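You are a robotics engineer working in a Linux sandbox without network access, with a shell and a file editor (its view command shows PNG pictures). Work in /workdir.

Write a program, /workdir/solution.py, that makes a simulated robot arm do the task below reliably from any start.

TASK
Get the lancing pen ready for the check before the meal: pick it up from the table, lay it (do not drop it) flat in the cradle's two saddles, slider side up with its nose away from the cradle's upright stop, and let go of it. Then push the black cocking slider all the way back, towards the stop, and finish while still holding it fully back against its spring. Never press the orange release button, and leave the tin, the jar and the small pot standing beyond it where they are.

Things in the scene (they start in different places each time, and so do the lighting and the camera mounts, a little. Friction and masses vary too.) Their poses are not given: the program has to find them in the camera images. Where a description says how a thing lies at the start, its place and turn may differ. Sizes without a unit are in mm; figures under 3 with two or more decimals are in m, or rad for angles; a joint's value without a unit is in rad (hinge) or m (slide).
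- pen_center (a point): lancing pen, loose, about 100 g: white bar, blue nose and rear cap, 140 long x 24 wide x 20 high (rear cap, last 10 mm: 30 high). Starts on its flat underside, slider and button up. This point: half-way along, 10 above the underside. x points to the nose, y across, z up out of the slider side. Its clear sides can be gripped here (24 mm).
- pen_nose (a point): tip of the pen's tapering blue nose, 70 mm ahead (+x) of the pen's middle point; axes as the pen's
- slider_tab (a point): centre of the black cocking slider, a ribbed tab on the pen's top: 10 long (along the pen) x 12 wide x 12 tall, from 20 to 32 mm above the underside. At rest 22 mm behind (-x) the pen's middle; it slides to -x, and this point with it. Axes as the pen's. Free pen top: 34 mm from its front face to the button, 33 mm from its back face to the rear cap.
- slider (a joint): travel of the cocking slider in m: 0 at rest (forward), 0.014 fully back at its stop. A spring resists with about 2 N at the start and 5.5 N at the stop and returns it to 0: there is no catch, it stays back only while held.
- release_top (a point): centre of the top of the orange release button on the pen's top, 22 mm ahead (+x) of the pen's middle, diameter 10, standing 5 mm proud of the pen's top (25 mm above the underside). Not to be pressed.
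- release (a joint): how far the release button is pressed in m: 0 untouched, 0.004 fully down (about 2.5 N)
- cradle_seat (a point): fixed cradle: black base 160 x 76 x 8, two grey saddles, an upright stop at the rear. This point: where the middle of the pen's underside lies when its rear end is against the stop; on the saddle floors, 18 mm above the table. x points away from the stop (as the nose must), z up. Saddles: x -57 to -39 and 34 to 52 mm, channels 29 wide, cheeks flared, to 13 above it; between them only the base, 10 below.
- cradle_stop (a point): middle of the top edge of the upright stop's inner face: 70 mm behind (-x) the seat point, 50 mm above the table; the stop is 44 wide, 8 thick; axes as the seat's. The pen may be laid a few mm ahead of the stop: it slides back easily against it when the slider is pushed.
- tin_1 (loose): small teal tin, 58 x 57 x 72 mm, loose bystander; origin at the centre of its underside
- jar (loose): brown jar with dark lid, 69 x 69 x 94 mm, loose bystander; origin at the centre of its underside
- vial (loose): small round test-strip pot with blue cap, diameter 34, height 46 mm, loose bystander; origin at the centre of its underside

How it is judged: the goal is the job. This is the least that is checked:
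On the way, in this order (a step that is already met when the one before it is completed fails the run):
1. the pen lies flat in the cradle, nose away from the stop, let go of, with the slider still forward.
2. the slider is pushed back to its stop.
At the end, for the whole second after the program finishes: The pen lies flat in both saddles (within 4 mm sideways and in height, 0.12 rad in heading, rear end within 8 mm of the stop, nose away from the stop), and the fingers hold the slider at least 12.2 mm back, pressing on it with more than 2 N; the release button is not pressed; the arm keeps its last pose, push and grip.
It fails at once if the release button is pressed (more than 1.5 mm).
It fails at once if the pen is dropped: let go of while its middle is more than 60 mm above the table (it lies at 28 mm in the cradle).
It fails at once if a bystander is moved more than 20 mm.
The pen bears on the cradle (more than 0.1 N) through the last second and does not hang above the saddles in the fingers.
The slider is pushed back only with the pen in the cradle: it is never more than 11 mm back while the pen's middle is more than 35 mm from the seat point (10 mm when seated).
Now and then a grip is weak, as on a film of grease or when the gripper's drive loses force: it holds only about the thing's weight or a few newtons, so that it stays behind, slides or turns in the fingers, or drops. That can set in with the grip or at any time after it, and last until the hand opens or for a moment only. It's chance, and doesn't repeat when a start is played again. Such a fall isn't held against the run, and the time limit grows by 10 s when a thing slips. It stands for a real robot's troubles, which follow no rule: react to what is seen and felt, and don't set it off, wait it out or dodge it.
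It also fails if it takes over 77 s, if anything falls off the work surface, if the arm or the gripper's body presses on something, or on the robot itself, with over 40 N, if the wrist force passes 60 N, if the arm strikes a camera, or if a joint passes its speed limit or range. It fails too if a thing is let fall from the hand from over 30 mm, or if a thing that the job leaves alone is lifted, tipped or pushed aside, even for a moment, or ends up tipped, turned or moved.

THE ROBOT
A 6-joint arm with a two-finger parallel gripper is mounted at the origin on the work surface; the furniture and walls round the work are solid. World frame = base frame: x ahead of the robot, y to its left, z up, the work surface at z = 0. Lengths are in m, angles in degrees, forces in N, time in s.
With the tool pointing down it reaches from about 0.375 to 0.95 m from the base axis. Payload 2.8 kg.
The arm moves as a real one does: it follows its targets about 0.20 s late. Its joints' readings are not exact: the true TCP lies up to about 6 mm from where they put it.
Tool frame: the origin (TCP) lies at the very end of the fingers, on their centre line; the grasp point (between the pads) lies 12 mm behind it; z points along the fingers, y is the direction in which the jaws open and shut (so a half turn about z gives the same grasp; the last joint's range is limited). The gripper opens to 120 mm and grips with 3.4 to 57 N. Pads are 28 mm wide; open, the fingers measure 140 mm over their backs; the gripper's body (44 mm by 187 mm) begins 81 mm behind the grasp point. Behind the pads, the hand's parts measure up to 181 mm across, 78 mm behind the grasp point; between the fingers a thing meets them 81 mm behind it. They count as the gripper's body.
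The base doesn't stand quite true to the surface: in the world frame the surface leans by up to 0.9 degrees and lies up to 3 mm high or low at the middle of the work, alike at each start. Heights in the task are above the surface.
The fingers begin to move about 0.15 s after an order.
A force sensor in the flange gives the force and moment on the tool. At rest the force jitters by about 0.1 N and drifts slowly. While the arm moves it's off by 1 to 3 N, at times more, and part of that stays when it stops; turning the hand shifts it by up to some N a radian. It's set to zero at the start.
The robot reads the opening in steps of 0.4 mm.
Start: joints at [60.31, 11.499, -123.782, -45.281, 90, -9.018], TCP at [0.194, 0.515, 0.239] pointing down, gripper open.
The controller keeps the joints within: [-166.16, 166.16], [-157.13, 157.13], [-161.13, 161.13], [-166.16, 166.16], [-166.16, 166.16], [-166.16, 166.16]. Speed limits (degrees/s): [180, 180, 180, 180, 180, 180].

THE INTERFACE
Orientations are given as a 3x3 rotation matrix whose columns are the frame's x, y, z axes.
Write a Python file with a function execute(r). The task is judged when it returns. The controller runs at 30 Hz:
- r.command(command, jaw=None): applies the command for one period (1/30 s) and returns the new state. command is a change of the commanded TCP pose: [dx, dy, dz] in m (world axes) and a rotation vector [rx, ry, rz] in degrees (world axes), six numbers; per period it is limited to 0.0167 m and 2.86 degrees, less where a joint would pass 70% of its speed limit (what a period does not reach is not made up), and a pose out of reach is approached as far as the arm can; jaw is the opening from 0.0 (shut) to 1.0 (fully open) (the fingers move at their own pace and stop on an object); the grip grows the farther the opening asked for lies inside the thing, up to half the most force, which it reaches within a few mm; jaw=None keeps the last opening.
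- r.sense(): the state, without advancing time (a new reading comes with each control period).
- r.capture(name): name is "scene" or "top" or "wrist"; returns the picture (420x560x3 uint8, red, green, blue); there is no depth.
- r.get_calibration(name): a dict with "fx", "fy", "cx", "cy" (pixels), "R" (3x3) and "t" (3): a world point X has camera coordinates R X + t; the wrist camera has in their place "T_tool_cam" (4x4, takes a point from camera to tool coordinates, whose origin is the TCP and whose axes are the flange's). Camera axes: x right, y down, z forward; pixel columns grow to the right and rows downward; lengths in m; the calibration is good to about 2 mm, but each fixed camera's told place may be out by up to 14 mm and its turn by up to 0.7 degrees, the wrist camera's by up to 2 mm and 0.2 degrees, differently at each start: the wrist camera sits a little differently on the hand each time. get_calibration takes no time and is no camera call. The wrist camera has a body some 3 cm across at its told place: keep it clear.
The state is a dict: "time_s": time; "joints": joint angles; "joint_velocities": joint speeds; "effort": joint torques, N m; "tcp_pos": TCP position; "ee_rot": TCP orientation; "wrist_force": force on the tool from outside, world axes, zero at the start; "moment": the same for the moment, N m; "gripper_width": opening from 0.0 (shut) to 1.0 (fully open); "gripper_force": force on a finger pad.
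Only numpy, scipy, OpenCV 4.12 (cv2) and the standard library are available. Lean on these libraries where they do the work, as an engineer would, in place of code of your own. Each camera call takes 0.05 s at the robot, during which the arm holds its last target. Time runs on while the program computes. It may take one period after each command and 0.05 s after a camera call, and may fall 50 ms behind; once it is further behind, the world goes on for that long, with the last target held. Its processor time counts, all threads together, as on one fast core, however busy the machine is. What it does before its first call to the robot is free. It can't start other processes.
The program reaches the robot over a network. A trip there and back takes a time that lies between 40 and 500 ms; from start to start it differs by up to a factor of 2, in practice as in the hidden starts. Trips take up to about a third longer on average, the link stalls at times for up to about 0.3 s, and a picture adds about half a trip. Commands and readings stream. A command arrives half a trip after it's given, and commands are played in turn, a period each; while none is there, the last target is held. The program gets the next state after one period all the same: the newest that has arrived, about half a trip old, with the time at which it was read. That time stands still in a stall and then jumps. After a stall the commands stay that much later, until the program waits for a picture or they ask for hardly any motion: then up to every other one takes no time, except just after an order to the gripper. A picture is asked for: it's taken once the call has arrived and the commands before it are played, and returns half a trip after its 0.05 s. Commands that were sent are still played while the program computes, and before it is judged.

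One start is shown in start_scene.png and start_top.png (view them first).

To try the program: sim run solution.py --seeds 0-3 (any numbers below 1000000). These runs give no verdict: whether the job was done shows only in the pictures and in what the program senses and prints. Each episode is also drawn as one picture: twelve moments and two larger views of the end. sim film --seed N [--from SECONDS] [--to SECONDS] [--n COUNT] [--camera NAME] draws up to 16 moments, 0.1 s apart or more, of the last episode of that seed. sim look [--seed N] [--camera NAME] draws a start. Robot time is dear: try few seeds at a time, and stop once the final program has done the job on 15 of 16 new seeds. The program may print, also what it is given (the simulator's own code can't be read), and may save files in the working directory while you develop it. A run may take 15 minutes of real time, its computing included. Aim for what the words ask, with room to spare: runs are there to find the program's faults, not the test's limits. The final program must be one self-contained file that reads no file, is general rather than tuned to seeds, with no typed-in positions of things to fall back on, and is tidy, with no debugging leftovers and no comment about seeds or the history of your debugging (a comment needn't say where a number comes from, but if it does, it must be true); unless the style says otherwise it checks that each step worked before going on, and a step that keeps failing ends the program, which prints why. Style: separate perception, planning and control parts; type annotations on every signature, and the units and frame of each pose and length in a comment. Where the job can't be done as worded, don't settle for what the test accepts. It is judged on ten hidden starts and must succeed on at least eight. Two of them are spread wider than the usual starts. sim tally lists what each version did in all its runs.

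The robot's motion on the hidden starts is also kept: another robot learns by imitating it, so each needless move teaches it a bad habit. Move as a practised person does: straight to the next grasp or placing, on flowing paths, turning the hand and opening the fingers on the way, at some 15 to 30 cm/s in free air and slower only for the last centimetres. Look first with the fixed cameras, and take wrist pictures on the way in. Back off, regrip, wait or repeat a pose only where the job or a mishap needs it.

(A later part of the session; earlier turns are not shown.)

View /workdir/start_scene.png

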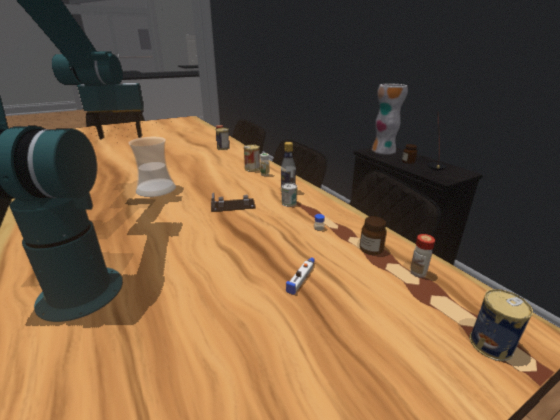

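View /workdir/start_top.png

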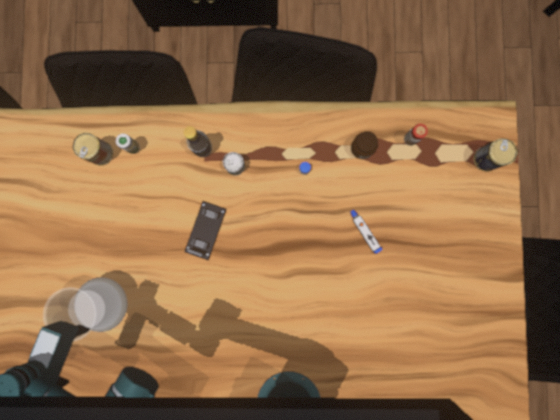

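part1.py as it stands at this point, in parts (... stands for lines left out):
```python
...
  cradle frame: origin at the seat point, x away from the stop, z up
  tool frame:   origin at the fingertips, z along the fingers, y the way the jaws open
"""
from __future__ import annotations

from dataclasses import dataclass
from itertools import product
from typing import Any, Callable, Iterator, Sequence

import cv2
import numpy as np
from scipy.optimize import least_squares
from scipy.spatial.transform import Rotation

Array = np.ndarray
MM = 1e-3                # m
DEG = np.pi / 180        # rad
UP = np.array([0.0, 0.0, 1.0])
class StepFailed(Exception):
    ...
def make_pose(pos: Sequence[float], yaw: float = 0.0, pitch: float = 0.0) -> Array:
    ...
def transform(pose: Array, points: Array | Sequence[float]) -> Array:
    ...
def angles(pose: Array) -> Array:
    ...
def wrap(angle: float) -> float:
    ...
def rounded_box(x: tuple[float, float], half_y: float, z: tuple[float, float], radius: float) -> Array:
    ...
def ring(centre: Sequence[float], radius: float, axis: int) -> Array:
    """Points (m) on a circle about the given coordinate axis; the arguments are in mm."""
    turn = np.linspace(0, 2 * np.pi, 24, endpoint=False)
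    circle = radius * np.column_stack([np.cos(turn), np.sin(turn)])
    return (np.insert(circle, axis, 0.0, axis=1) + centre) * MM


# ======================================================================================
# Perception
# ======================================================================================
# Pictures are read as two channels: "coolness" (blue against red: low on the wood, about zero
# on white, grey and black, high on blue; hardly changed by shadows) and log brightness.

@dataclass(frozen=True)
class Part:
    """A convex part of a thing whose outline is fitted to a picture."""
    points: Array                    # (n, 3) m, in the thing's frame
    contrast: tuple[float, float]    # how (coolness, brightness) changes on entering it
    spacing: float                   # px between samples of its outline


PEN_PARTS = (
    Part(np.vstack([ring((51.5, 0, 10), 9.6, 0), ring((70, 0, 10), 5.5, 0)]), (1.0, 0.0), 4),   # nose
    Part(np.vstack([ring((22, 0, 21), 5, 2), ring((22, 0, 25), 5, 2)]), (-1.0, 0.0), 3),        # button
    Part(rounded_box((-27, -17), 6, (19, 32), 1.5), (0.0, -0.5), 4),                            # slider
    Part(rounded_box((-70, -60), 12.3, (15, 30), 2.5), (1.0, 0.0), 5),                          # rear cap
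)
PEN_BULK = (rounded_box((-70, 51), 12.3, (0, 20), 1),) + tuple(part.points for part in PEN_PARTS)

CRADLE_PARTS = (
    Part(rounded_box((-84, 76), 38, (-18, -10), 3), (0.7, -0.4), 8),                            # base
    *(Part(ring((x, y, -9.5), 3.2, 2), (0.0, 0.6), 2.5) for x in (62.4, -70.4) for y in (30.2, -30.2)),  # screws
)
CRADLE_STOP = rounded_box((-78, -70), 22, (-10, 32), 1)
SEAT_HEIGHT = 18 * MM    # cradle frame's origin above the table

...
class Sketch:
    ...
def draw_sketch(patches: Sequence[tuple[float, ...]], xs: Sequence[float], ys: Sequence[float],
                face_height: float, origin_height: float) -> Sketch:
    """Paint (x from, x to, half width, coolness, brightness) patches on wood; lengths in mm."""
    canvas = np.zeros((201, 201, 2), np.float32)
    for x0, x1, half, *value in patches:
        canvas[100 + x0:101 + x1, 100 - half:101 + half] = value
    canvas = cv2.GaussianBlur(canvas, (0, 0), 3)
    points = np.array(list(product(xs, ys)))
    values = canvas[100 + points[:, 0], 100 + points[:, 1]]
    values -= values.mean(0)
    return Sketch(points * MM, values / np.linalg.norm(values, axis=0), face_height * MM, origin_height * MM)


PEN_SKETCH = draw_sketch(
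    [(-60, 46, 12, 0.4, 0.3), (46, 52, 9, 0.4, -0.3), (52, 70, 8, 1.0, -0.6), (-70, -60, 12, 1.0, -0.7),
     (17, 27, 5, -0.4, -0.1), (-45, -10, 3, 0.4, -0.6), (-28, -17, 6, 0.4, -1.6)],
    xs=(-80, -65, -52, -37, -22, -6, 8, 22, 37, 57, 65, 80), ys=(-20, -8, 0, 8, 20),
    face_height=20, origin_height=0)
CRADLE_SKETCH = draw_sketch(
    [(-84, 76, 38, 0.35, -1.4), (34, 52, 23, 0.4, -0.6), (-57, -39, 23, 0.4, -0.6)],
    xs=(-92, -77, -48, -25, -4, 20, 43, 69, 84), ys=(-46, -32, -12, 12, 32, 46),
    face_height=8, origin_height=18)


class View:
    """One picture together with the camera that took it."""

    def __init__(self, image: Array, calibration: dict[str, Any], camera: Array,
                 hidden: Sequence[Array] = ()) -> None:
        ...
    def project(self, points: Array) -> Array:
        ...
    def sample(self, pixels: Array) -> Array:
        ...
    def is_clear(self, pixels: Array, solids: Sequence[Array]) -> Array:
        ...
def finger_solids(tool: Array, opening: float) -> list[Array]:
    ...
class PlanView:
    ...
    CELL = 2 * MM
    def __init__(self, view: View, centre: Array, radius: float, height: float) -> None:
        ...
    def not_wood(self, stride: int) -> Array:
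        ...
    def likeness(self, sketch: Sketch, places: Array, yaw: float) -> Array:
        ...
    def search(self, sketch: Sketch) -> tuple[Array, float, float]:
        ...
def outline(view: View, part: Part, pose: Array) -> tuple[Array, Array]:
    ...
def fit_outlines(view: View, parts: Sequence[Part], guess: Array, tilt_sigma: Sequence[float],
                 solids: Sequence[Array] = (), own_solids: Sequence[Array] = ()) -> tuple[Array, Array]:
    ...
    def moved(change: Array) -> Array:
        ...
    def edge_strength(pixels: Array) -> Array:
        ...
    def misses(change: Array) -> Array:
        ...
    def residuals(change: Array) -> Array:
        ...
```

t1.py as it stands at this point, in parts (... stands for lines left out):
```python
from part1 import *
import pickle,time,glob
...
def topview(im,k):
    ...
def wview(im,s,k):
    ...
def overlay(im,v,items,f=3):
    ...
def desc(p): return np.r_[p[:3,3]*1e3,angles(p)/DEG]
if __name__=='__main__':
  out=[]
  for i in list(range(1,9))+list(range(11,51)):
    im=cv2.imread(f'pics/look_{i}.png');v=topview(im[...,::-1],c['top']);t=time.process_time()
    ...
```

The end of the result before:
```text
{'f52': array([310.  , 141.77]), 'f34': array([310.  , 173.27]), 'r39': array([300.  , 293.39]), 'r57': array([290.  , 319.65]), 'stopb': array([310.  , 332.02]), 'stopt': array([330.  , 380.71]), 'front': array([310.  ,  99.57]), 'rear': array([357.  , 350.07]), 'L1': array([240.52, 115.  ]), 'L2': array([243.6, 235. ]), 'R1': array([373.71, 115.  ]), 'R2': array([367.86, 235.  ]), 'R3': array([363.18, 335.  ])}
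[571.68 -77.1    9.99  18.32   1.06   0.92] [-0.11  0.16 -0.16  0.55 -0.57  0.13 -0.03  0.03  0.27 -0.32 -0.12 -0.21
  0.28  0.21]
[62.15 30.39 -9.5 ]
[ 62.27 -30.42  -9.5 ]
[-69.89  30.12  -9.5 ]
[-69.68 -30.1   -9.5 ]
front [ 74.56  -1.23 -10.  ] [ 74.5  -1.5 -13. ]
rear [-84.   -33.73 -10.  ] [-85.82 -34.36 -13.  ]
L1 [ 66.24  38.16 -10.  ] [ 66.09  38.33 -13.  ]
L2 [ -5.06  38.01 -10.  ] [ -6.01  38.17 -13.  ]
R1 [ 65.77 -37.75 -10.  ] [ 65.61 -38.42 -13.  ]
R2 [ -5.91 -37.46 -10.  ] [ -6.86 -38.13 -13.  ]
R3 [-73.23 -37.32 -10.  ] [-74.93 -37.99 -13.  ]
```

```bash
cd /workdir; python3 - <<'E'
s=open('part1.py').read()
s=s.replace("rounded_box((-84, 76), 38, (-18, -10), 3)","rounded_box((-85, 74.6), 38, (-18, -10), 3)").replace("for x in (62.4, -70.4) for y in (30.2, -30.2)","for x in (62, -70) for y in (30, -30)")
s=s.replace("ring((51.5, 0, 10), 9.6, 0)","ring((52, 0, 10), 9.6, 0)").replace("(19, 32), 1.5","(20, 32), 1.5").replace("12.3, (15, 30), 2.5","12, (18, 30), 2.5")
s=s.replace("""CRADLE_SKETCH = draw_sketch(
    [(-84, 76, 38, 0.35, -1.4), (34, 52, 23, 0.4, -0.6), (-57, -39, 23, 0.4, -0.6)],
    xs=(-92, -77, -48, -25, -4, 20, 43, 69, 84)""","""CRADLE_SKETCH = draw_sketch(      # about the middle of the base, alike at both ends
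    [(-80, 80, 38, 0.35, -1.4), (37, 55, 23, 0.4, -0.6), (-55, -37, 23, 0.4, -0.6)],
    xs=(-88, -73, -46, -23, 0, 23, 46, 73, 88)""")
open('part1.py','w').write(s)
E
cat > t3.py <<'E'
from t1 import *
for i in list(range(1,9))+list(range(11,51)):
    im=cv2.imread(f'pics/look_{i}.png');v=topview(im[...,::-1],c['top'])
    pv=PlanView(v,np.array([.55,0]),.42,.012)
    p,y,s=pv.search(CRADLE_SKETCH)
    if abs(y)>1.6:y+=np.pi
    r=[]
    for yaw in(y,y+np.pi):
        P=make_pose([*p,.018],yaw)@make_pose([.005,0,0])
        ys=np.linspace(-14,14,5)
        sad=v.sample(v.project(transform(P,np.array([[(x,a,0) for a in ys] for x in(43,-48)])*MM))).mean((0,1))
        st=v.sample(v.project(transform(P,np.array([[(x,a,32) for a in ys] for x in np.arange(-79,-68.9,1.)])*MM))).mean(1)
        # ridge: cool*k+bright
        g=st[:,1]+4*np.minimum(st[:,0]-sad[0],0)-sad[1]
        r.append(g.max())
    print(i,round(s,2),np.array(r),round(r[0]-r[1],2))
E
python3 t3.py
```

```text
1 0.92 [-0.1 -0.8] 0.71
2 0.92 [-0.09 -0.84] 0.75
3 0.91 [-0.04 -0.91] 0.87
4 0.89 [-0.12 -0.48] 0.36
5 0.92 [-0.1  -0.75] 0.65
6 0.9 [-0.15 -0.61] 0.46
7 0.88 [-0.13 -0.9 ] 0.77
8 0.93 [-0.09 -0.57] 0.49
11 0.9 [-0.09 -0.75] 0.66
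12 0.92 [-0.12 -0.68] 0.57
13 0.86 [-0.15 -0.99] 0.84
14 0.92 [-0.02 -0.81] 0.79
15 0.91 [-0.2  -0.59] 0.39
16 0.91 [-0.2  -0.77] 0.57
17 0.94 [-0.02 -0.84] 0.82
18 0.87 [-0.1  -0.56] 0.46
19 0.91 [-0.09 -0.73] 0.65
20 0.89 [-0.14 -0.83] 0.69
21 0.9 [-0.07 -0.69] 0.63
22 0.87 [-0.09 -0.91] 0.82
23 0.92 [ 0.13 -0.77] 0.89
24 0.91 [-0.12 -0.69] 0.58
25 0.91 [-0.11 -0.71] 0.6
26 0.89 [ 0.02 -0.79] 0.81
27 0.89 [-0.13 -0.83] 0.7
28 0.83 [-0.05 -0.74] 0.69
29 0.9 [-0.07 -0.76] 0.69
30 0.89 [-0.1  -0.82] 0.72
31 0.93 [-0.11 -0.72] 0.61
32 0.92 [-0.08 -0.72] 0.64
33 0.91 [-0.05 -0.55] 0.49
34 0.94 [-0.13 -0.45] 0.32
35 0.9 [-0.12 -0.78] 0.66
36 0.89 [-0.08 -0.95] 0.88
37 0.86 [-0.17 -0.93] 0.76
38 0.86 [-0.11 -0.89] 0.78
39 0.87 [-0.13 -0.97] 0.85
40 0.92 [-0.11 -0.81] 0.7
41 0.9 [-0.06 -0.88] 0.83
42 0.91 [-0.1  -0.67] 0.57
43 0.91 [-0.1  -0.71] 0.61
44 0.91 [-0.12 -0.75] 0.63
45 0.88 [-0.11 -0.6 ] 0.49
46 0.92 [-0.08 -0.76] 0.68
47 0.91 [-0.   -0.69] 0.69
48 0.91 [-0.06 -0.82] 0.75
49 0.92 [-0.09 -0.84] 0.75
50 0.9 [-0.1  -0.55] 0.45
```

```bash
cd /workdir; cat > part2.py <<'E'


def outlines_agree(shares: Array) -> bool:
    """Whether a fit is believable: at least two parts were seen, and they lie on edges."""
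    seen = shares[~np.isnan(shares)]
    return len(seen) >= 2 and np.sort(seen)[-2] > 0.6 and seen.mean() > 0.55


def spot_pen(plan: PlanView, underside: float) -> Array | None:
    """Rough pose of a pen lying slider up with its underside at that height (world z; m)."""
    place, yaw, likeness = plan.search(PEN_SKETCH)
    return make_pose([*place, underside], yaw) if likeness > 0.5 else None


def spot_cradle(plan: PlanView, view: View) -> Array | None:
    """Rough pose of the cradle; its rear is the end where the saddles' grey is seen again as the stop."""
    def greyness_of_stop(pose: Array) -> float:
        across = np.linspace(-14, 14, 5)
        floors = np.array([[(x, y, 0) for y in across] for x in (43, -48)]) * MM
        stripes = np.array([[(x, y, 32) for y in across] for x in range(-79, -68)]) * MM
        grey = view.sample(view.project(transform(pose, floors))).mean((0, 1))
        cooler, brighter = (view.sample(view.project(transform(pose, stripes))).mean(1) - grey).T
        return (brighter + 4 * np.minimum(cooler, 0)).max()

    place, yaw, likeness = plan.search(CRADLE_SKETCH)
    ends = [make_pose([*place, SEAT_HEIGHT], yaw + turn) @ make_pose([5 * MM, 0, 0]) for turn in (0, np.pi)]
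    return max(ends, key=greyness_of_stop) if likeness > 0.6 else None


def other_things(plan: PlanView, pen: Array, cradle: Array) -> Array:
    """World x, y (m) of whatever else stands on the table, given the poses of pen and cradle."""
    places = plan.not_wood(3)
    for pose, half_size in ((pen, (85 * MM, 25 * MM)), (cradle, (100 * MM, 52 * MM))):
        places = places[(abs((places - pose[:2, 3]) @ pose[:2, :2]) > half_size).any(1)]
    return places


def measure_pen(view: View, guess: Array, tilt_sigma: Sequence[float]) -> Array | None:
    """The pen's pose in a wrist picture; tilt_sigma (rad) is the doubt in the guess's roll and pitch."""
    pose, shares = fit_outlines(view, PEN_PARTS, guess, tilt_sigma)
    return pose if outlines_agree(shares) else None


def measure_cradle(view: View, guess: Array, pen: Array) -> Array | None:
    """The cradle's pose in a wrist picture in which the pen (its pose given) hides a part of it."""
    pose, shares = fit_outlines(view, CRADLE_PARTS, guess, (0.4 * DEG, 0.4 * DEG),
                                [transform(pen, solid) for solid in PEN_BULK], [CRADLE_STOP])
    return pose if outlines_agree(shares) else None


def is_seated(pen: Array, cradle: Array) -> bool:
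    """Whether the pen lies flat in both saddles, its rear end at or just ahead of the stop."""
    seen = np.linalg.inv(cradle) @ pen
    x, y, z = seen[:3, 3] / MM
    return -3 < x < 8 and abs(y) < 4 and abs(z) < 4.5 and abs(angles(seen)[0]) < 5 * DEG


# ======================================================================================
# Planning
# ======================================================================================
# The "hand" frame is the tool frame turned over: origin at the fingertips, z up the fingers,
# x towards the camera. The pen is always held with its nose along the hand's x.
# A "station" is a hand pose as (x, y, z [m, world], twist, pitch [rad]). Twist is the hand's
# heading against the arm's plane, so going linearly in it keeps the last joint in its range.

HAND_TO_TOOL = np.diag([1.0, -1.0, -1.0, 1.0])
PERIOD = 1 / 30                # s
SHOULDER_OFFSET = 86 * MM      # from the base axis to the arm's plane
MAX_TWIST = 164 * DEG
MIN_RADIUS = 0.42              # m from the base axis; paths bow outwards to keep it
TURN_RATE = 75 * DEG           # rad/s
FAST, NEAR, SLOW = 0.28, 0.15, 0.05   # m/s: in free air, beside things, on the last centimetre

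GRIP_HEIGHT = 5.5 * MM         # fingertips above the pen's underside
LOOK_HEIGHT = 75 * MM          # fingertips above the pen's underside, for the picture before the grasp
LOW_CARRY = 62 * MM            # pen's underside above the table: clears the stop and the pot
HIGH_CARRY = 110 * MM          # the same, clearing the tin and the jar
STOP_GAP = 3 * MM              # the pen is laid this far ahead of the stop
PAD_HALF_WIDTH = 14 * MM
PUSH_PITCH = -12 * DEG         # leaning back lifts the fingers' front edge clear of the button
PUSH_HEIGHT = 25 * MM          # fingertips' rear edge above the pen's underside
SLIDER_FRONT, SLIDER_TOP, SLIDER_TRAVEL = -17 * MM, 32 * MM, 14 * MM    # pen frame


@dataclass(frozen=True)
class Leg:
    """A straight piece of a path."""
    station: Array     # where it ends
    speed: float       # m/s


def arm_heading(pos: Array) -> float:
    """Heading (rad) of the arm's plane with the fingertips at pos (world; m)."""
    return np.arctan2(pos[1], pos[0]) - np.arcsin(SHOULDER_OFFSET / np.hypot(pos[0], pos[1]))


def station_of(hand: Array, twist_now: float = 0.0) -> Array:
    """The station nearest to a hand pose; a twist near half a turn stays on the side of twist_now (rad)."""
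    yaw, pitch, _ = angles(hand)
    side = 0.02 * twist_now
    twist = wrap(yaw - arm_heading(hand[:3, 3]) - side) + side
    return np.array([*hand[:3, 3], np.clip(twist, -MAX_TWIST, MAX_TWIST), pitch])


def pose_of(station: Array) -> Array:
    """The hand's pose at a station."""
    return make_pose(station[:3], station[3] + arm_heading(station[:3]), station[4])


def at_height(station: Array, z: float) -> Array:
    """The station straight above or below, at world z (m)."""
    return np.array([*station[:2], z, *station[3:]])


def levelled(pose: Array) -> Array:
    """The pose without its pitch and roll."""
    return make_pose(pose[:3, 3], angles(pose)[0])


def trajectory(start: Array, legs: Sequence[Leg], blend: float = 0.4) -> Array:
    """One station per period along the legs; start, corners and end are eased over blend seconds."""
    stations = np.array([start, *(leg.station for leg in legs)])
    durations = [max(np.linalg.norm(b[:3] - a[:3]) / leg.speed, 1e-6,
                     Rotation.from_matrix(pose_of(b)[:3, :3] @ pose_of(a)[:3, :3].T).magnitude() / TURN_RATE,
                     abs(b[3] - a[3]) / (1.3 * TURN_RATE))
                 for a, b, leg in zip(stations, stations[1:], legs)]
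    times = np.append(0, np.cumsum(durations))
    window = np.hanning(round(blend / PERIOD) + 3)[1:-1]
    ticks = np.arange(2 - len(window), np.ceil(times[-1] / PERIOD) + len(window)) * PERIOD
    return np.column_stack([np.convolve(np.interp(ticks, times, column), window / window.sum(), "valid")
                            for column in stations.T])


def crossing(start: Array, goal: Array, heights: Callable[[Array], Array]) -> list[Leg]:
    """A fast move across the table, turning on the way; heights maps the way's share to world z (m)."""
    share = np.linspace(0, 1, 17)[1:]
    stations = start + share[:, None] * (goal - start)
    radii = np.hypot(*stations[:, :2].T)
    least = min(MIN_RADIUS, np.hypot(*start[:2]), radii[-1])
    stations[:, :2] *= np.maximum(least / radii, 1)[:, None]
    stations[:, 2] = heights(share)
    return [Leg(station, FAST) for station in stations]


def plan_approach(start: Array, goal: Array) -> list[Leg]:
    """From the high start down to the goal, staying up at first, over whatever stands by the hand."""
    summit = min(0.12 / np.linalg.norm(goal[:2] - start[:2]), 0.5)
    return crossing(start, goal, PchipInterpolator([0, summit, 1], [start[2], start[2] + 15 * MM, goal[2]]))


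def plan_hop(start: Array, goal: Array, cruise: float) -> list[Leg]:
    """Up to the cruise height (world z; m), across, and down to the goal."""
    return [Leg(at_height(start, cruise), NEAR), *crossing(start, goal, lambda share: cruise + 0 * share),
            Leg(goal, NEAR)]


def carry_height(start: Array, goal: Array, others: Array) -> float:
    """Height (m) above the table to carry the pen at: low, unless it could swing into other things."""
    way = np.linspace(start[:2], goal[:2], 20)
    return HIGH_CARRY if (cdist(way, others) < 85 * MM).any() else LOW_CARRY


def pen_viewpoint(pen: Array) -> Array:
    """Hand pose from which the camera sees the whole pen between the open fingers."""
    return levelled(pen) @ make_pose([-10 * MM, 0, LOOK_HEIGHT])


def cradle_viewpoint(cradle: Array, grip: Array) -> Array:
    """Hand pose from which the camera sees the cradle's screws on both sides of the carried pen.

    grip is the pen's pose in the hand frame.
    """
    return levelled(cradle) @ make_pose([STOP_GAP, 8 * MM, LOW_CARRY - SEAT_HEIGHT]) @ np.linalg.inv(grip)


def push_pose(pen: Array, face: float) -> Array:
    """Hand pose at which the shut fingers would touch a slider whose front is at x = face (pen frame; m)."""
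    edge = face + (SLIDER_TOP - PUSH_HEIGHT) * np.tan(-PUSH_PITCH)
    return levelled(pen) @ make_pose([edge, 0, PUSH_HEIGHT], 0, PUSH_PITCH) @ make_pose([PAD_HALF_WIDTH, 0, 0])


# ======================================================================================
# Control
# ======================================================================================

FULL_OPENING = 120 * MM
ARM_LAG = 0.2                  # s


class Arm:
    """Streams hand poses to the robot and reads its senses."""

    def __init__(self, robot: Any) -> None:
        self.robot = robot
        self.state: dict[str, Any] = robot.sense()
        self.forces = [np.zeros(3)]      # N, world axes, one per period
        self.target = self.hand          # the pose last commanded

    @property
    def hand(self) -> Array:
        """The hand's pose as last read."""
        tool = np.eye(4)
        tool[:3, :3], tool[:3, 3] = self.state["ee_rot"], self.state["tcp_pos"]
        return tool @ HAND_TO_TOOL

    @property
    def station(self) -> Array:
        """The station last commanded."""
        return station_of(self.target)

    @property
    def opening(self) -> float:
        """Gap between the pads (m)."""
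        return self.state["gripper_width"] * FULL_OPENING

    def force(self, periods: int = 4) -> Array:
        """Force on the hand (N, world axes), averaged over the last periods."""
        return np.mean(self.forces[-periods:], axis=0)

    def station_for(self, hand: Array) -> Array:
        """The station to go to from here for a hand pose."""
        return station_of(hand, self.station[3])

    def step(self, hand: Array, opening: float | None = None) -> None:
        """Command a hand pose, and optionally the jaws' opening (m), for one period."""
        turn = Rotation.from_matrix(hand[:3, :3] @ self.target[:3, :3].T).as_rotvec(degrees=True)
        self.state = self.robot.command([*(hand[:3, 3] - self.target[:3, 3]), *turn],
                                        None if opening is None else opening / FULL_OPENING)
        self.forces.append(np.array(self.state["wrist_force"]))
        self.target = hand

    def hold(self, duration: float, opening: float | None = None,
             until: Callable[[], bool] = lambda: False) -> bool:
        """Stay put for duration (s) or until the condition is met; returns whether it was."""
        for _ in range(round(duration / PERIOD)):
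            self.step(self.target, opening)
            if until():
                return True
        return False

    def move(self, legs: Sequence[Leg], opening: float | None = None, blend: float = 0.4,
             abort: Callable[[], bool] = lambda: False) -> bool:
        """Follow the legs, braking early if abort says so; returns whether the end was reached."""
        stations = trajectory(self.station, legs, blend)
        for index, station in enumerate(stations):
            self.step(pose_of(station), opening)
            if abort():
                stride = station - stations[max(index - 1, 0)]
                for share in np.cumsum([0.75, 0.5, 0.25]):
                    self.step(pose_of(station + share * stride))
                return False
        return True

    def catch_up(self) -> None:
        """Wait until the readings show the arm at rest at its target."""
        def arrived() -> bool:
            return (np.linalg.norm(self.hand[:3, 3] - self.target[:3, 3]) < 2.5 * MM
                    and np.abs(self.state["joint_velocities"]).max() < 1.5)
        self.hold(1.2, until=arrived)

    def look_from_above(self) -> View:
        """A picture from the fixed top camera."""
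        calibration = self.robot.get_calibration("top")
        to_camera = np.eye(4)
        to_camera[:3, :3], to_camera[:3, 3] = calibration["R"], calibration["t"]
        return View(self.robot.capture("top"), calibration, np.linalg.inv(to_camera))

    def look_from_wrist(self) -> View:
        """A wrist picture with the arm at rest, which also ties the commanded pose to the readings."""
        self.hold(ARM_LAG + 2 * PERIOD)
        image = self.robot.capture("wrist")
        self.state = self.robot.sense()
        self.target = self.hand
        calibration = self.robot.get_calibration("wrist")
        tool = self.hand @ HAND_TO_TOOL
        return View(image, calibration, tool @ calibration["T_tool_cam"], finger_solids(tool, self.opening))
E
cat > exp1.py <<'E'

def execute(r):
    np.set_printoptions(precision=2,suppress=True)
    D=lambda p:np.r_[p[:3,3]*1e3,angles(p)/DEG]
    arm=Arm(r);v=arm.look_from_above();pl=PlanView(v,np.array([.55,0]),.44,.014)
    pen=spot_pen(pl,0);cr=spot_cradle(pl,v);print(D(pen),D(cr))
    arm.move(plan_approach(arm.station,arm.station_for(pen_viewpoint(pen))),.07)
    v=arm.look_from_wrist();g=spot_pen(PlanView(v,arm.hand[:2,3],.14,.02),0);p=measure_pen(v,g,(.5*DEG,.5*DEG));print('pen',D(p))
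    cr[:3,3]+=p[:3,3]-pen[:3,3];pen=p
    st=arm.station_for(levelled(pen)@make_pose([0,0,.008]))
    arm.move([Leg(st,NEAR)],.046);arm.catch_up();arm.hold(.3);f0=arm.force(8);print('down',D(arm.hand),D(arm.target))
    for i in range(200):
        arm.step(make_pose([0,0,-.004/30])@arm.target)
        if arm.force(2)[2]-f0[2]>6:break
    print('touch',D(arm.hand),D(arm.target));arm.hold(.8);print('touch',D(arm.hand),D(arm.target),arm.force()-f0)
    arm.move([Leg(at_height(st,pen[2,3]+GRIP_HEIGHT),SLOW)]);arm.hold(.3);arm.hold(1.,.015);print('grip',arm.opening,arm.state['gripper_force'],D(arm.hand))
    grip=np.linalg.inv(arm.hand)@pen;print(D(grip));grip=make_pose([grip[0,3],0,grip[2,3]])
    goal=arm.station_for(cradle_viewpoint(cr,grip));arm.move(plan_hop(arm.station,goal,goal[2]))
    v=arm.look_from_wrist();p=measure_pen(v,arm.hand@grip,(1*DEG,3*DEG));grip=np.linalg.inv(arm.hand)@p;print('inhand',D(grip))
    c2=measure_cradle(v,cr,p);print('cr',D(cr),D(c2));cr=c2
    st=arm.station_for(levelled(cr)@make_pose([STOP_GAP,0,.004])@np.linalg.inv(levelled(grip)))
    arm.move([Leg(at_height(st,st[2]+.025),NEAR),Leg(st,SLOW)]);arm.catch_up();f0=arm.force(4);print('above',D(arm.hand),D(arm.target))
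    for i in range(100):
        arm.step(make_pose([0,0,-.004/30])@arm.target)
        if arm.force(2)[2]-f0[2]>4:break
    print('touch',D(arm.hand),D(arm.target));arm.hold(.8);print('touch',D(arm.hand),D(arm.target),arm.force()-f0)
    arm.hold(.3,.044);arm.move([Leg(at_height(arm.station,cr[2,3]+.042),NEAR)])
    v=arm.look_from_wrist();pen=measure_pen(v,cr@make_pose([STOP_GAP,0,0]),(.5*DEG,.5*DEG));print('seated',D(np.linalg.inv(cr)@pen),D(np.linalg.inv(cr)@measure_cradle(v,cr,pen)))
    arm.move([Leg(arm.station_for(push_pose(pen,SLIDER_FRONT+.005)),SLOW)],0.);arm.catch_up();arm.hold(.3);f0=arm.force(6);ax=pen[:3,0];p0=arm.target[:3,3].copy()
    for i in range(130):
        arm.step(make_pose(-ax*.008/30)@arm.target)
        if i%3==0:print(round((p0-arm.target[:3,3])@ax*1e3,1),(p0-arm.hand[:3,3])@pen[:3,:3]*1e3,(arm.force(3)-f0)@pen[:3,:3])
        if (arm.force(2)-f0)@ax>11:break
    arm.hold(1);print((p0-arm.target[:3,3])@ax*1e3,(p0-arm.hand[:3,3])@pen[:3,:3]*1e3,(arm.force(3)-f0)@pen[:3,:3])
    arm.look_from_wrist()
E
cat > rec.py <<'E'

_inner=execute
def execute(r):
    import pickle,os,time
    class W:
        def __init__(s):s.log=[];s.pics=[]
        def sense(s):return r.sense()
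        def get_calibration(s,n):return r.get_calibration(n)
        def command(s,c,jaw=None):
            st=r.command(c,jaw);s.log.append((np.array(c),jaw,st));return st
        def capture(s,n):
            im=r.capture(n);s.pics.append((n,im,r.sense(),len(s.log)));return im
    w=W()
    try:_inner(w)
    finally:
        fn='/workdir/d/r_%d.pkl'%(time.time_ns()//1000%10**10)
        pickle.dump(({n:r.get_calibration(n) for n in('top','wrist')},w.pics,w.log),open(fn,'wb'));print(fn)
E
sed -i 's/^from scipy.optimize import least_squares/from scipy.interpolate import PchipInterpolator\nfrom scipy.optimize import least_squares\nfrom scipy.spatial.distance import cdist/; s/Callable, Iterator,/Callable,/' part1.py
cat part1.py part2.py exp1.py rec.py > dev.py; sim run dev.py --seeds 1
```

```text
seed 1: ran (25.69 s, 0.2 s of it while the program computed)
  peaks (forces smoothed over 0.04 s; joint_speed as a share of its limit): {'wrist_N': 27.05, 'joint_speed': 0.32}
  printed:
    [ 531.5 -141.5    0.   -16.     0.     0. ] [413.46 342.39  18.    -7.     0.     0.  ]
    pen [ 536.74 -160.41   -8.37  -15.91    0.3     0.01]
    down [ 537.56 -160.45   -0.65  -15.97   -0.05    0.16] [ 536.74 -160.41   -0.37  -15.91    0.      0.  ]
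    touch [ 537.31 -160.84   -6.16  -15.93   -0.07    0.07] [ 536.74 -160.41   -7.44  -15.91    0.      0.  ]
    touch [ 537.4  -160.84   -6.25  -15.83   -0.21    0.05] [ 536.74 -160.41   -7.44  -15.91    0.      0.  ] [-13.41   3.27  22.92]
    grip 0.02392005329780146 28.469732701778412 [ 538.31 -161.33   -3.05  -15.94   -0.13    0.06]
    [-1.78  0.44 -5.32  0.03  0.43 -0.05]
    inhand [-1.39  0.74 -1.41  0.47  1.04 -1.21]
    cr [418.7  323.48   9.63  -7.     0.     0.  ] [420.42 325.43  13.79  -7.26   0.32  -0.07]
    above [424.39 324.86  19.6   -7.65   0.02  -0.04] [424.68 324.13  19.2   -7.73   0.     0.  ]
    touch [425.19 324.86  17.    -7.65  -0.14  -0.02] [424.68 324.13  15.33  -7.73   0.     0.  ]
    touch [425.75 324.95  16.95  -7.59  -0.32   0.05] [424.68 324.13  15.33  -7.73   0.     0.  ] [-8.63 -7.24 18.06]
    seated [ 3.81  0.99  2.08 -0.01  0.57 -0.33] [ 0.11 -1.19  1.   -0.04  0.24  0.05]
    0.3 [-0.11  0.13 -0.44] [ 0.21  0.14 -0.08]
    1.1 [-0.05  0.12 -0.37] [ 0.27 -0.23  0.01]
    1.9 [-0.02  0.1  -0.36] [ 0.02 -0.34 -0.04]
    2.7 [ 0.18  0.11 -0.37] [-0.31 -0.28  0.1 ]
    3.5 [ 0.8   0.12 -0.32] [-0.19 -0.4  -0.23]
    4.3 [ 1.56  0.13 -0.28] [-0.22 -0.21 -0.55]
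    5.1 [ 2.34  0.16 -0.23] [-0.42  0.05 -0.09]
    5.9 [ 3.07  0.18 -0.24] [-0.65  0.25 -0.31]
    6.7 [ 3.88  0.17 -0.2 ] [-0.27  0.5  -0.08]
    7.5 [ 4.67  0.17 -0.19] [-0.2   0.29 -0.56]
    8.3 [ 5.47  0.18 -0.18] [ 0.02  0.69 -0.55]
    9.1 [ 6.31  0.2  -0.11] [ 0.4   0.27 -0.15]
    9.9 [ 6.63  0.33 -0.27] [ 1.69 -0.14 -0.35]
    10.7 [ 7.39  0.31 -0.27] [ 2.1  -0.33 -0.25]
    11.5 [ 8.27  0.32 -0.24] [ 2.01  0.25 -0.14]
    12.3 [ 9.13  0.32 -0.21] [ 2.35  0.28 -1.04]
    13.1 [ 9.99  0.33 -0.17] [ 2.96  0.87 -0.74]
    13.9 [10.82  0.31 -0.17] [ 3.07  0.37 -0.4 ]
    14.7 [11.64  0.31 -0.14] [ 3.74  0.65 -0.83]
    15.5 [12.46  0.31 -0.13] [ 3.55  1.27 -0.44]
    16.3 [13.27  0.29 -0.11] [ 3.39  1.   -0.13]
    17.1 [14.09  0.3  -0.09] [3.41 1.33 0.13]
    17.9 [14.92  0.3  -0.06] [4.25 1.   0.08]
    18.7 [15.72  0.3  -0.06] [3.83 1.02 0.24]
    19.5 [16.54  0.28 -0.05] [4.64 1.6  0.26]
    20.3 [17.35  0.3  -0.01] [4.12 1.19 0.26]
    21.1 [18.17  0.29 -0.01] [ 4.35  0.89 -0.32]
    21.9 [18.9   0.29 -0.02] [ 4.93  1.12 -0.26]
    22.7 [19.68  0.3  -0.02] [ 5.29  1.07 -0.14]
    23.5 [20.44  0.28 -0.02] [ 5.56  1.08 -0.12]
    24.3 [20.83  0.32 -0.19] [ 6.28  1.17 -0.28]
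    25.1 [20.95  0.35 -0.54] [ 7.84  0.8  -0.17]
    25.9 [21.02  0.42 -0.93] [8.87 1.27 0.09]
    26.7 [21.11  0.46 -1.3 ] [10.56  1.5  -0.14]
    26.93333333333465 [21.45  0.59 -2.79] [15.55  2.06  0.76]
    /workdir/d/r_7873094618.pkl
seed 1 drawn, picture: /workdir/pics/film_3_1.png
1 run
```

View /workdir/pics/film_3_1.png

```bash
cd /workdir; python3 -c "
import pickle,cv2,numpy as np
c,pics,log=pickle.load(open('d/r_7873094618.pkl','rb'))
im=[cv2.resize((255*(p[1][:,100:460,::-1]/255)**.7).astype('u1'),None,fx=1.4,fy=1.4) for p in pics[1:]]
cv2.imwrite('m.png',np.hstack(im))
print([ (round(p[2]['time_s'],2),p[3]) for p in pics])
np.set_printoptions(precision=1,suppress=True)
for cmd,j,s in log[pics[1][3]+45:pics[2][3]+110:2]:print(round(s['time_s'],2),j,s['tcp_pos']*1e3,s['wrist_force'],round(s['gripper_width']*120,1),round(s['gripper_force'],1))
"
```

View /workdir/m.png

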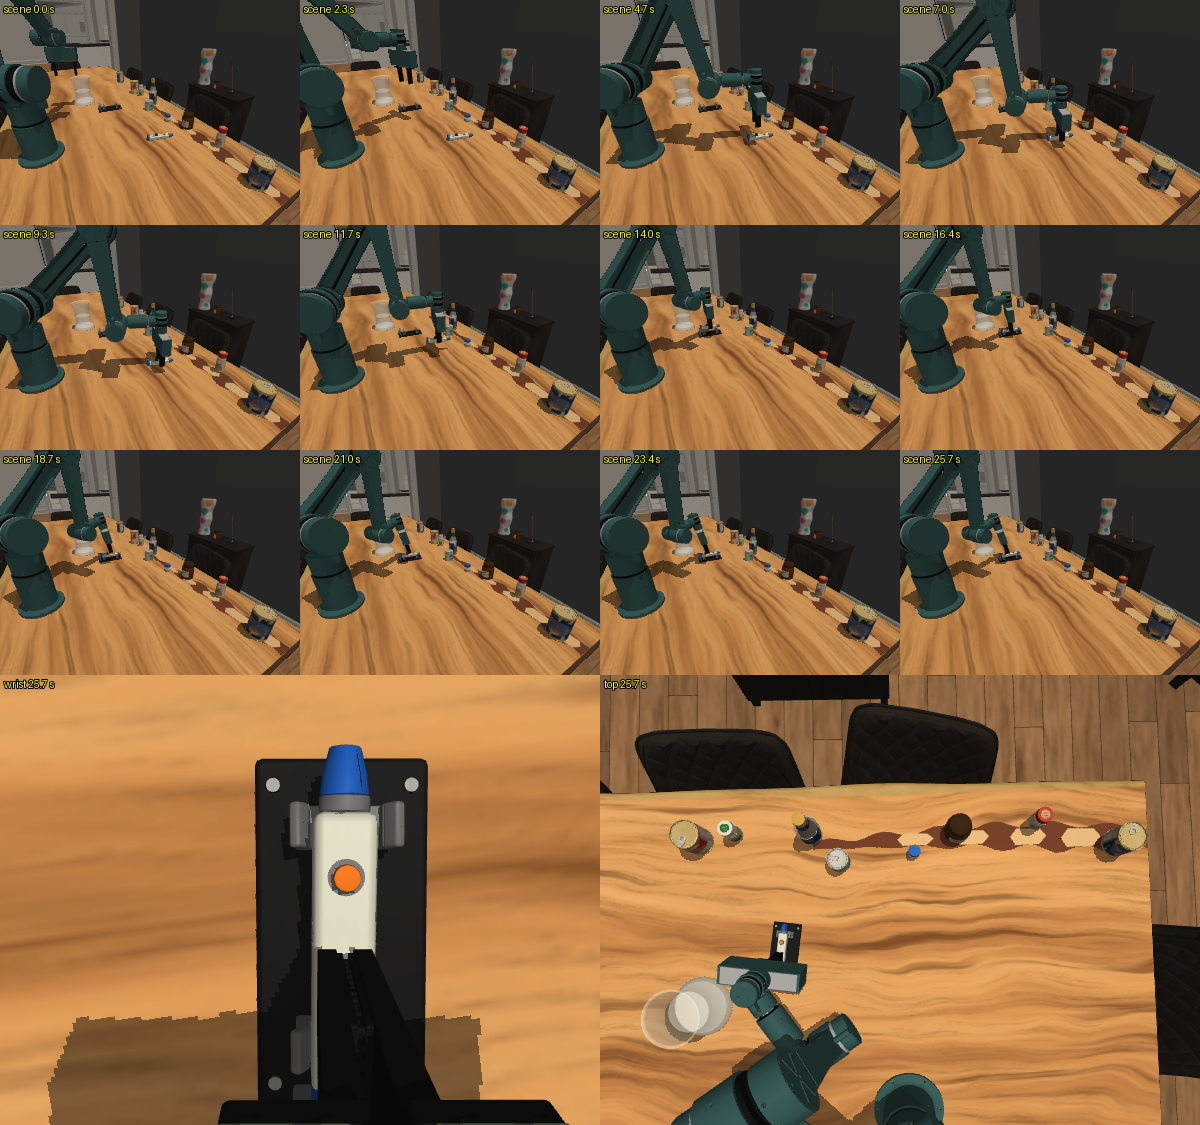

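```text
[(0.22, 0), (4.11, 102), (13.3, 369), (17.89, 498), (24.32, 682)]
5.64 None [ 537.6 -160.4   -0.5] [-4.4  1.   0.7] 46.0 0.0
5.71 None [ 537.6 -160.4   -0.6] [-4.6  1.   0.8] 46.0 0.0
5.78 None [ 537.5 -160.5   -0.7] [-4.7  1.4  1.1] 46.0 0.0
5.84 None [ 537.4 -160.6   -0.8] [-4.2  0.6  1. ] 46.0 0.0
5.91 None [ 537.4 -160.7   -0.8] [-4.6  1.1  0.8] 46.0 0.0
5.97 None [ 537.3 -160.7   -0.9] [-5.   1.1  1. ] 46.0 0.0
6.04 None [ 537.3 -160.7   -1. ] [-4.5  0.8  1.1] 46.0 0.0
6.11 None [ 537.2 -160.7   -1.2] [-4.7  1.3  0.9] 46.0 0.0
6.17 None [ 537.2 -160.7   -1.4] [-5.   1.1  0.7] 46.0 0.0
6.24 None [ 537.3 -160.8   -1.5] [-4.8  1.2  1. ] 46.0 0.0
6.31 None [ 537.3 -160.8   -1.8] [-4.9  1.2  0.7] 46.0 0.0
6.38 None [ 537.2 -160.8   -2.1] [-5.3  1.4  0.6] 46.0 0.0
6.44 None [ 537.3 -160.8   -2.4] [-4.7  1.5  0.7] 46.0 0.0
6.51 None [ 537.3 -160.8   -2.6] [-3.9  1.   0.8] 46.0 0.0
6.58 None [ 537.3 -160.8   -2.9] [-4.3  1.6  0.8] 46.0 0.0
6.64 None [ 537.2 -160.8   -3.2] [-3.9  1.4  0.9] 46.0 0.0
6.71 None [ 537.2 -160.8   -3.5] [-4.4  1.4  1.2] 46.0 0.0
6.78 None [ 537.2 -160.8   -3.7] [-4.   1.3  1. ] 46.0 0.0
6.84 None [ 537.2 -160.8   -4. ] [-4.2  1.6  0.6] 46.0 0.0
6.91 None [ 537.2 -160.8   -4.2] [-3.9  1.3  0.8] 46.0 0.0
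6.97 None [ 537.2 -160.8   -4.5] [-3.7  1.5  1.1] 46.0 0.0
7.04 None [ 537.2 -160.8   -4.8] [-3.3  1.3  0.8] 46.0 0.0
7.11 None [ 537.2 -160.8   -5. ] [-3.7  1.3  1.1] 46.0 0.0
7.17 None [ 537.3 -160.8   -5.3] [-4.   1.1  0.7] 46.0 0.0
7.24 None [ 537.2 -160.8   -5.6] [-4.   0.8  0.6] 46.0 0.0
7.31 None [ 537.3 -160.8   -5.8] [-4.3  1.   1.4] 46.0 0.0
7.38 None [ 537.2 -160.8   -6.1] [-4.4  0.8  1.7] 46.0 0.3
7.44 None [ 537.3 -160.8   -6.1] [-7.3  1.3  5.6] 46.0 2.3
7.51 None [ 537.3 -160.8   -6.2] [-9.1  1.8  8.9] 46.0 3.8
7.58 None [ 537.3 -160.8   -6.2] [-10.8   2.4  12. ] 46.0 5.4
7.64 None [ 537.3 -160.8   -6.2] [-12.5   2.7  14.9] 46.0 6.9
7.71 None [ 537.4 -160.8   -6.2] [-14.    3.6  17.9] 46.0 8.4
7.78 None [ 537.4 -160.8   -6.2] [-15.6   3.9  20.8] 46.0 9.8
7.84 None [ 537.4 -160.8   -6.2] [-16.9   4.3  22.4] 46.0 10.6
7.91 None [ 537.4 -160.9   -6.2] [-17.    4.2  23. ] 46.0 11.0
7.97 None [ 537.4 -160.8   -6.2] [-17.3   4.2  23.4] 46.0 11.2
8.04 None [ 537.4 -160.8   -6.2] [-17.6   3.9  23.9] 46.0 11.2
8.11 None [ 537.4 -160.9   -6.3] [-17.5   4.2  23.7] 46.0 11.3
8.18 None [ 537.4 -160.8   -6.3] [-17.7   4.5  24.1] 46.0 11.3
8.24 None [ 537.4 -160.8   -6.2] [-17.8   4.2  24. ] 46.0 11.3
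8.31 None [ 537.4 -160.8   -6.2] [-17.7   4.4  24.1] 46.0 11.3
8.38 None [ 537.4 -160.8   -6.2] [-17.9   4.3  23.9] 46.0 11.3
8.44 None [ 537.4 -160.8   -6.2] [-17.8   4.5  24. ] 46.0 11.3
8.51 None [ 537.4 -160.8   -6.3] [-17.7   4.1  24.1] 46.0 11.3
8.57 None [ 537.4 -160.8   -6.2] [-17.8   4.1  23.9] 46.0 11.3
8.64 None [ 537.4 -160.8   -6.2] [-17.8   4.2  24. ] 46.0 11.3
8.71 None [ 537.4 -160.8   -6.2] [-17.7   4.1  23.9] 46.0 11.3
8.78 None [ 537.4 -160.8   -6.3] [-17.8   4.3  23.7] 46.0 11.3
8.84 None [ 537.4 -160.8   -6.2] [-17.7   4.3  24.1] 46.0 11.3
8.91 None [ 537.4 -160.8   -6.3] [-17.7   4.2  23.7] 46.0 11.3
8.97 None [ 537.4 -160.8   -6.2] [-14.7   3.9  15.8] 46.0 7.4
9.04 None [ 537.4 -160.8   -6.2] [-11.8   3.2  10. ] 46.0 4.6
9.11 None [ 537.3 -160.8   -6.2] [-10.    2.3   8.3] 46.0 3.6
9.18 0.125 [ 537.3 -160.8   -6.1] [-9.1  2.2  7.2] 46.0 3.0
9.24 0.125 [ 537.3 -160.8   -6.1] [-9.   2.4  6.5] 46.0 2.7
9.31 0.125 [ 537.3 -160.8   -6.1] [-8.6  2.3  6.3] 46.0 2.6
9.38 0.125 [ 537.4 -160.8   -6.1] [-8.6  1.7  6.3] 46.0 2.5
9.44 0.125 [ 537.7 -160.6   -6.1] [-3.8  2.5  1.7] 44.1 0.2
9.51 0.125 [ 537.5 -161.1   -6.1] [-4.5  0.6  1. ] 30.3 0.0
9.57 0.125 [ 537.4 -160.7   -5.8] [-3.5  2.   0.1] 23.9 28.5
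9.64 0.125 [ 537.6 -161.1   -5. ] [-4.1  0.8 -0.3] 23.9 28.5
9.71 0.125 [ 538.  -161.1   -4.3] [-3.8  1.7 -0.1] 23.9 28.5
9.78 0.125 [ 538.1 -161.2   -3.8] [-4.9  1.2  0. ] 23.9 28.5
9.84 0.125 [ 538.3 -161.3   -3.5] [-4.6  1.1 -0.2] 23.9 28.5
9.91 0.125 [ 538.3 -161.3   -3.3] [-5.   0.9 -0.7] 23.9 28.5
9.97 0.125 [ 538.3 -161.3   -3.1] [-4.8  1.  -1. ] 23.9 28.5
10.04 0.125 [ 538.3 -161.3   -3.1] [-4.4  0.5 -0.8] 23.9 28.5
10.11 0.125 [ 538.3 -161.3   -3.1] [-4.9  0.9 -0.4] 23.9 28.5
10.18 None [ 538.3 -161.3   -3. ] [-4.3  0.9 -0.5] 23.9 28.5
10.24 None [ 538.3 -161.3   -3. ] [-4.2  0.8 -0.6] 23.9 28.5
10.31 None [ 538.3 -161.3   -3. ] [-4.3  0.9 -0.8] 23.9 28.5
10.38 None [ 537.9 -161.2   -3.1] [-3.9  0.7 -0.5] 23.9 28.5
10.44 None [ 537.5 -160.9   -3.3] [-3.7  1.  -0.2] 23.9 28.5
10.51 None [ 537.2 -160.8   -2.9] [-3.1  1.2 -0.5] 23.9 28.5
10.57 None [ 536.8 -160.6   -1.4] [-3.8  1.  -1.8] 23.9 28.5
10.64 None [ 536.6 -160.6    2.3] [-4.3  0.5 -1.5] 23.9 28.5
10.71 None [ 536.7 -160.6    8.3] [-3.8  0.5 -0.8] 23.9 28.5
10.78 None [ 537.1 -160.7   16.4] [-4.7  1.6 -0.5] 23.9 28.5
10.84 None [ 537.3 -160.8   25.4] [-4.4  1.6 -0.7] 23.9 28.5
10.91 None [ 537.3 -160.8   34.7] [-4.1  1.3 -0.7] 23.9 28.5
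10.97 None [ 536.5 -160.3   43.4] [-3.4 -0.3  0.7] 23.9 28.5
11.04 None [ 535.2 -155.4   50.4] [-4.5 -0.9  0.1] 23.9 28.5
11.11 None [ 533.  -145.1   54.8] [-3.7 -0.8  0.6] 23.9 28.5
11.18 None [ 528.5 -129.9   55.6] [-4.1  0.4  0.5] 23.9 28.5
11.24 None [ 523.5 -113.1   55.4] [-4.3  1.5 -1. ] 23.9 28.5
11.31 None [520.1 -96.2  56.4] [-4.3  1.8  0.4] 23.9 28.5
11.38 None [516.3 -78.6  56.7] [-3.4  1.2 -0.2] 23.9 28.5
11.44 None [512.2 -60.6  56.8] [-4.2 -0.5 -0.9] 23.9 28.5
11.51 None [508.3 -42.6  56.9] [-3.2 -0.1 -1.7] 23.9 28.5
11.57 None [504.2 -24.6  57. ] [-4.3  0.3 -0.9] 23.9 28.5
11.64 None [500.2  -6.5  57.1] [-3.9 -0.3 -0. ] 23.9 28.5
11.71 None [496.1  11.6  57.1] [-3.8 -0.7 -1. ] 23.9 28.5
11.78 None [492.1  29.7  57.1] [-4.3  0.2 -0.6] 23.9 28.5
11.84 None [488.   47.8  57.2] [-4.1 -0.3  0.5] 23.9 28.5
11.91 None [484.   65.9  57.2] [-4.1  1.3  0.3] 23.9 28.5
11.97 None [479.9  84.   57.2] [-3.7 -1.1  0.2] 23.9 28.5
12.04 None [475.9 102.1  57.2] [-2.9  0.7 -0.4] 23.9 28.5
12.11 None [471.7 120.2  57.3] [-3.2  1.  -1.9] 23.9 28.5
12.18 None [466.6 138.2  57.2] [-4.3  1.  -0.3] 23.9 28.5
12.24 None [461.1 156.   57.2] [-3.9  0.5 -0.2] 23.9 28.5
12.31 None [457.1 174.   57.9] [-3.2  0.5 -1.1] 23.9 28.5
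12.38 None [453.6 192.2  58.6] [-3.9 -0.1 -0.8] 23.9 28.5
12.44 None [449.8 210.2  59.1] [-3.3 -0.2 -0.4] 23.9 28.5
12.51 None [446.2 228.4  59.9] [-4.3  0.9  1.6] 23.9 28.5
12.57 None [442.6 246.7  61. ] [-3.6  0.8  0.3] 23.9 28.5
12.64 None [438.9 264.8  61.4] [-3.5  0.7  0.1] 23.9 28.5
12.71 None [434.8 282.   61.4] [-3.9 -0.1  0.7] 23.9 28.5
12.78 None [431.2 297.4  61.4] [-3.8  0.7 -0.1] 23.9 28.5
12.84 None [428.2 309.5  61.5] [-3.5  1.9 -0.2] 23.9 28.5
12.91 None [426.4 318.1  61.3] [-3.3  0.8 -0.5] 23.9 28.5
12.97 None [425.6 323.3  60.7] [-3.1  0.5  0.1] 23.9 28.5
13.33 None [424.9 329.6  58.4] [-3.3  0.7 -0.1] 23.9 28.5
13.4 None [424.9 329.8  58.4] [-3.4  0.1  0.2] 23.9 28.5
13.47 None [424.9 330.   58.3] [-3.1  0.5  0.3] 23.9 28.5
13.53 None [424.9 330.1  58.3] [-3.3  0.6  0.4] 23.9 28.5
13.6 None [424.9 330.2  58.3] [-3.3  0.4  0.1] 23.9 28.5
13.67 None [424.8 330.3  58.1] [-2.8  0.7  0.3] 23.9 28.5
13.73 None [424.3 330.   56.6] [-3.5  1.   0.1] 23.9 28.5
13.8 None [423.2 329.4  53.6] [-3.1 -0.1 -0.6] 23.9 28.5
13.87 None [423.6 329.6  50.8] [-3.2  1.2 -0.4] 23.9 28.5
13.93 None [423.5 329.5  46.9] [-3.8  1.1 -0.1] 23.9 28.5
14.0 None [423.4 328.5  42.4] [-3.5  0.6 -0.2] 23.9 28.5
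14.07 None [423.6 327.4  38.4] [-4.1  0.4  0.1] 23.9 28.5
14.13 None [423.5 326.5  34.6] [-3.6  0.7 -0.4] 23.9 28.5
14.2 None [423.3 325.7  31. ] [-3.   1.1  0.4] 23.9 28.5
14.27 None [422.9 325.   27.5] [-4.2  0.3 -0.3] 23.9 28.5
14.33 None [423.3 324.9  24.6] [-3.9  0.1  0.1] 23.9 28.5
14.4 None [423.9 324.9  22.5] [-4.1  0.6  0. ] 23.9 28.5
14.47 None [424.1 324.9  20.8] [-4.   1.1 -0.9] 23.9 28.5
14.53 None [424.3 324.9  19.9] [-3.9  0.6 -0.5] 23.9 28.5
14.6 None [424.5 324.9  19.4] [-3.5  0.6 -0.4] 23.9 28.5
14.67 None [424.6 324.8  19.2] [-3.8  0.3 -0. ] 23.9 28.5
14.73 None [424.6 324.9  19.2] [-4.   0.3  0.1] 23.9 28.5
14.8 None [424.7 324.9  19.1] [-4.1  0.1 -0.1] 23.9 28.5
14.87 None [424.7 324.9  19.1] [-4.2  0.  -0.1] 23.9 28.5
14.93 None [424.8 324.8  18.9] [-4.5  0.2  0.4] 23.9 28.5
15.0 None [424.9 324.8  18.7] [-3.8 -0.8  0.2] 23.9 28.5
15.07 None [424.9 324.8  18.5] [-4.  -0.7  0.3] 23.9 28.5
15.13 None [424.9 324.8  18.2] [-4.1 -1.2  0.8] 23.9 28.5
15.2 None [424.9 324.8  17.9] [-3.8 -1.2  0.1] 23.9 28.5
15.27 None [424.9 324.8  17.7] [-4.2 -0.5 -0.1] 23.9 28.5
15.33 None [424.9 324.8  17.4] [-4.1 -1.  -0.4] 23.9 28.5
15.4 None [424.9 324.8  17.1] [-4.1 -0.9  0.8] 23.9 28.5
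15.47 None [425.  324.8  17.1] [-5.  -1.9  2.5] 23.9 28.5
15.53 None [425.2 324.9  17. ] [-5.9 -2.1  3.9] 23.9 28.5
15.6 None [425.4 324.9  17. ] [-7.5 -3.5  7. ] 23.9 28.5
15.67 None [425.4 324.9  17. ] [-8.9 -4.3  9.9] 23.9 28.5
15.73 None [425.5 324.9  16.9] [-9.9 -4.7 12.5] 23.9 28.5
15.8 None [425.6 324.9  16.9] [-11.   -5.5  14.7] 23.9 28.5
15.87 None [425.6 324.9  16.9] [-12.2  -6.3  16.5] 23.9 28.5
15.93 None [425.6 324.9  16.9] [-13.   -6.3  17.5] 23.9 28.5
16.0 None [425.8 324.9  17. ] [-12.1  -6.3  16.4] 23.9 28.5
16.07 None [425.7 325.   16.9] [-12.6  -6.3  17.2] 23.9 28.5
16.13 None [425.7 324.9  16.9] [-12.7  -6.3  17.3] 23.9 28.5
16.2 None [425.7 325.   17. ] [-12.9  -6.5  17.3] 23.9 28.5
16.27 None [425.7 324.9  16.9] [-12.8  -6.5  17.4] 23.9 28.5
16.33 None [425.7 325.   17. ] [-12.5  -6.4  17.5] 23.9 28.5
16.4 0.36666666666666664 [425.7 324.9  16.9] [-12.5  -6.7  17.3] 23.9 28.5
16.47 0.36666666666666664 [425.7 324.9  16.9] [-12.6  -6.5  17.6] 23.9 28.5
16.53 0.36666666666666664 [425.7 324.9  16.9] [-12.6  -6.3  17.3] 23.9 28.5
16.6 0.36666666666666664 [425.7 324.9  17. ] [-12.7  -6.5  17.3] 23.9 28.5
16.67 None [425.4 325.8  16.5] [-5.3  1.1  0.4] 25.8 0.0
16.73 None [425.2 325.7  15.8] [-4.3 -0.3  1.2] 37.7 0.0
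16.8 None [425.5 326.   15.9] [-3.7  0.4  0.7] 42.6 0.0
16.87 None [425.3 325.8  15.6] [-3.5  1.   0.2] 43.7 0.0
16.93 None [425.4 325.9  15.8] [-3.7  0.6  0.4] 43.7 0.0
```

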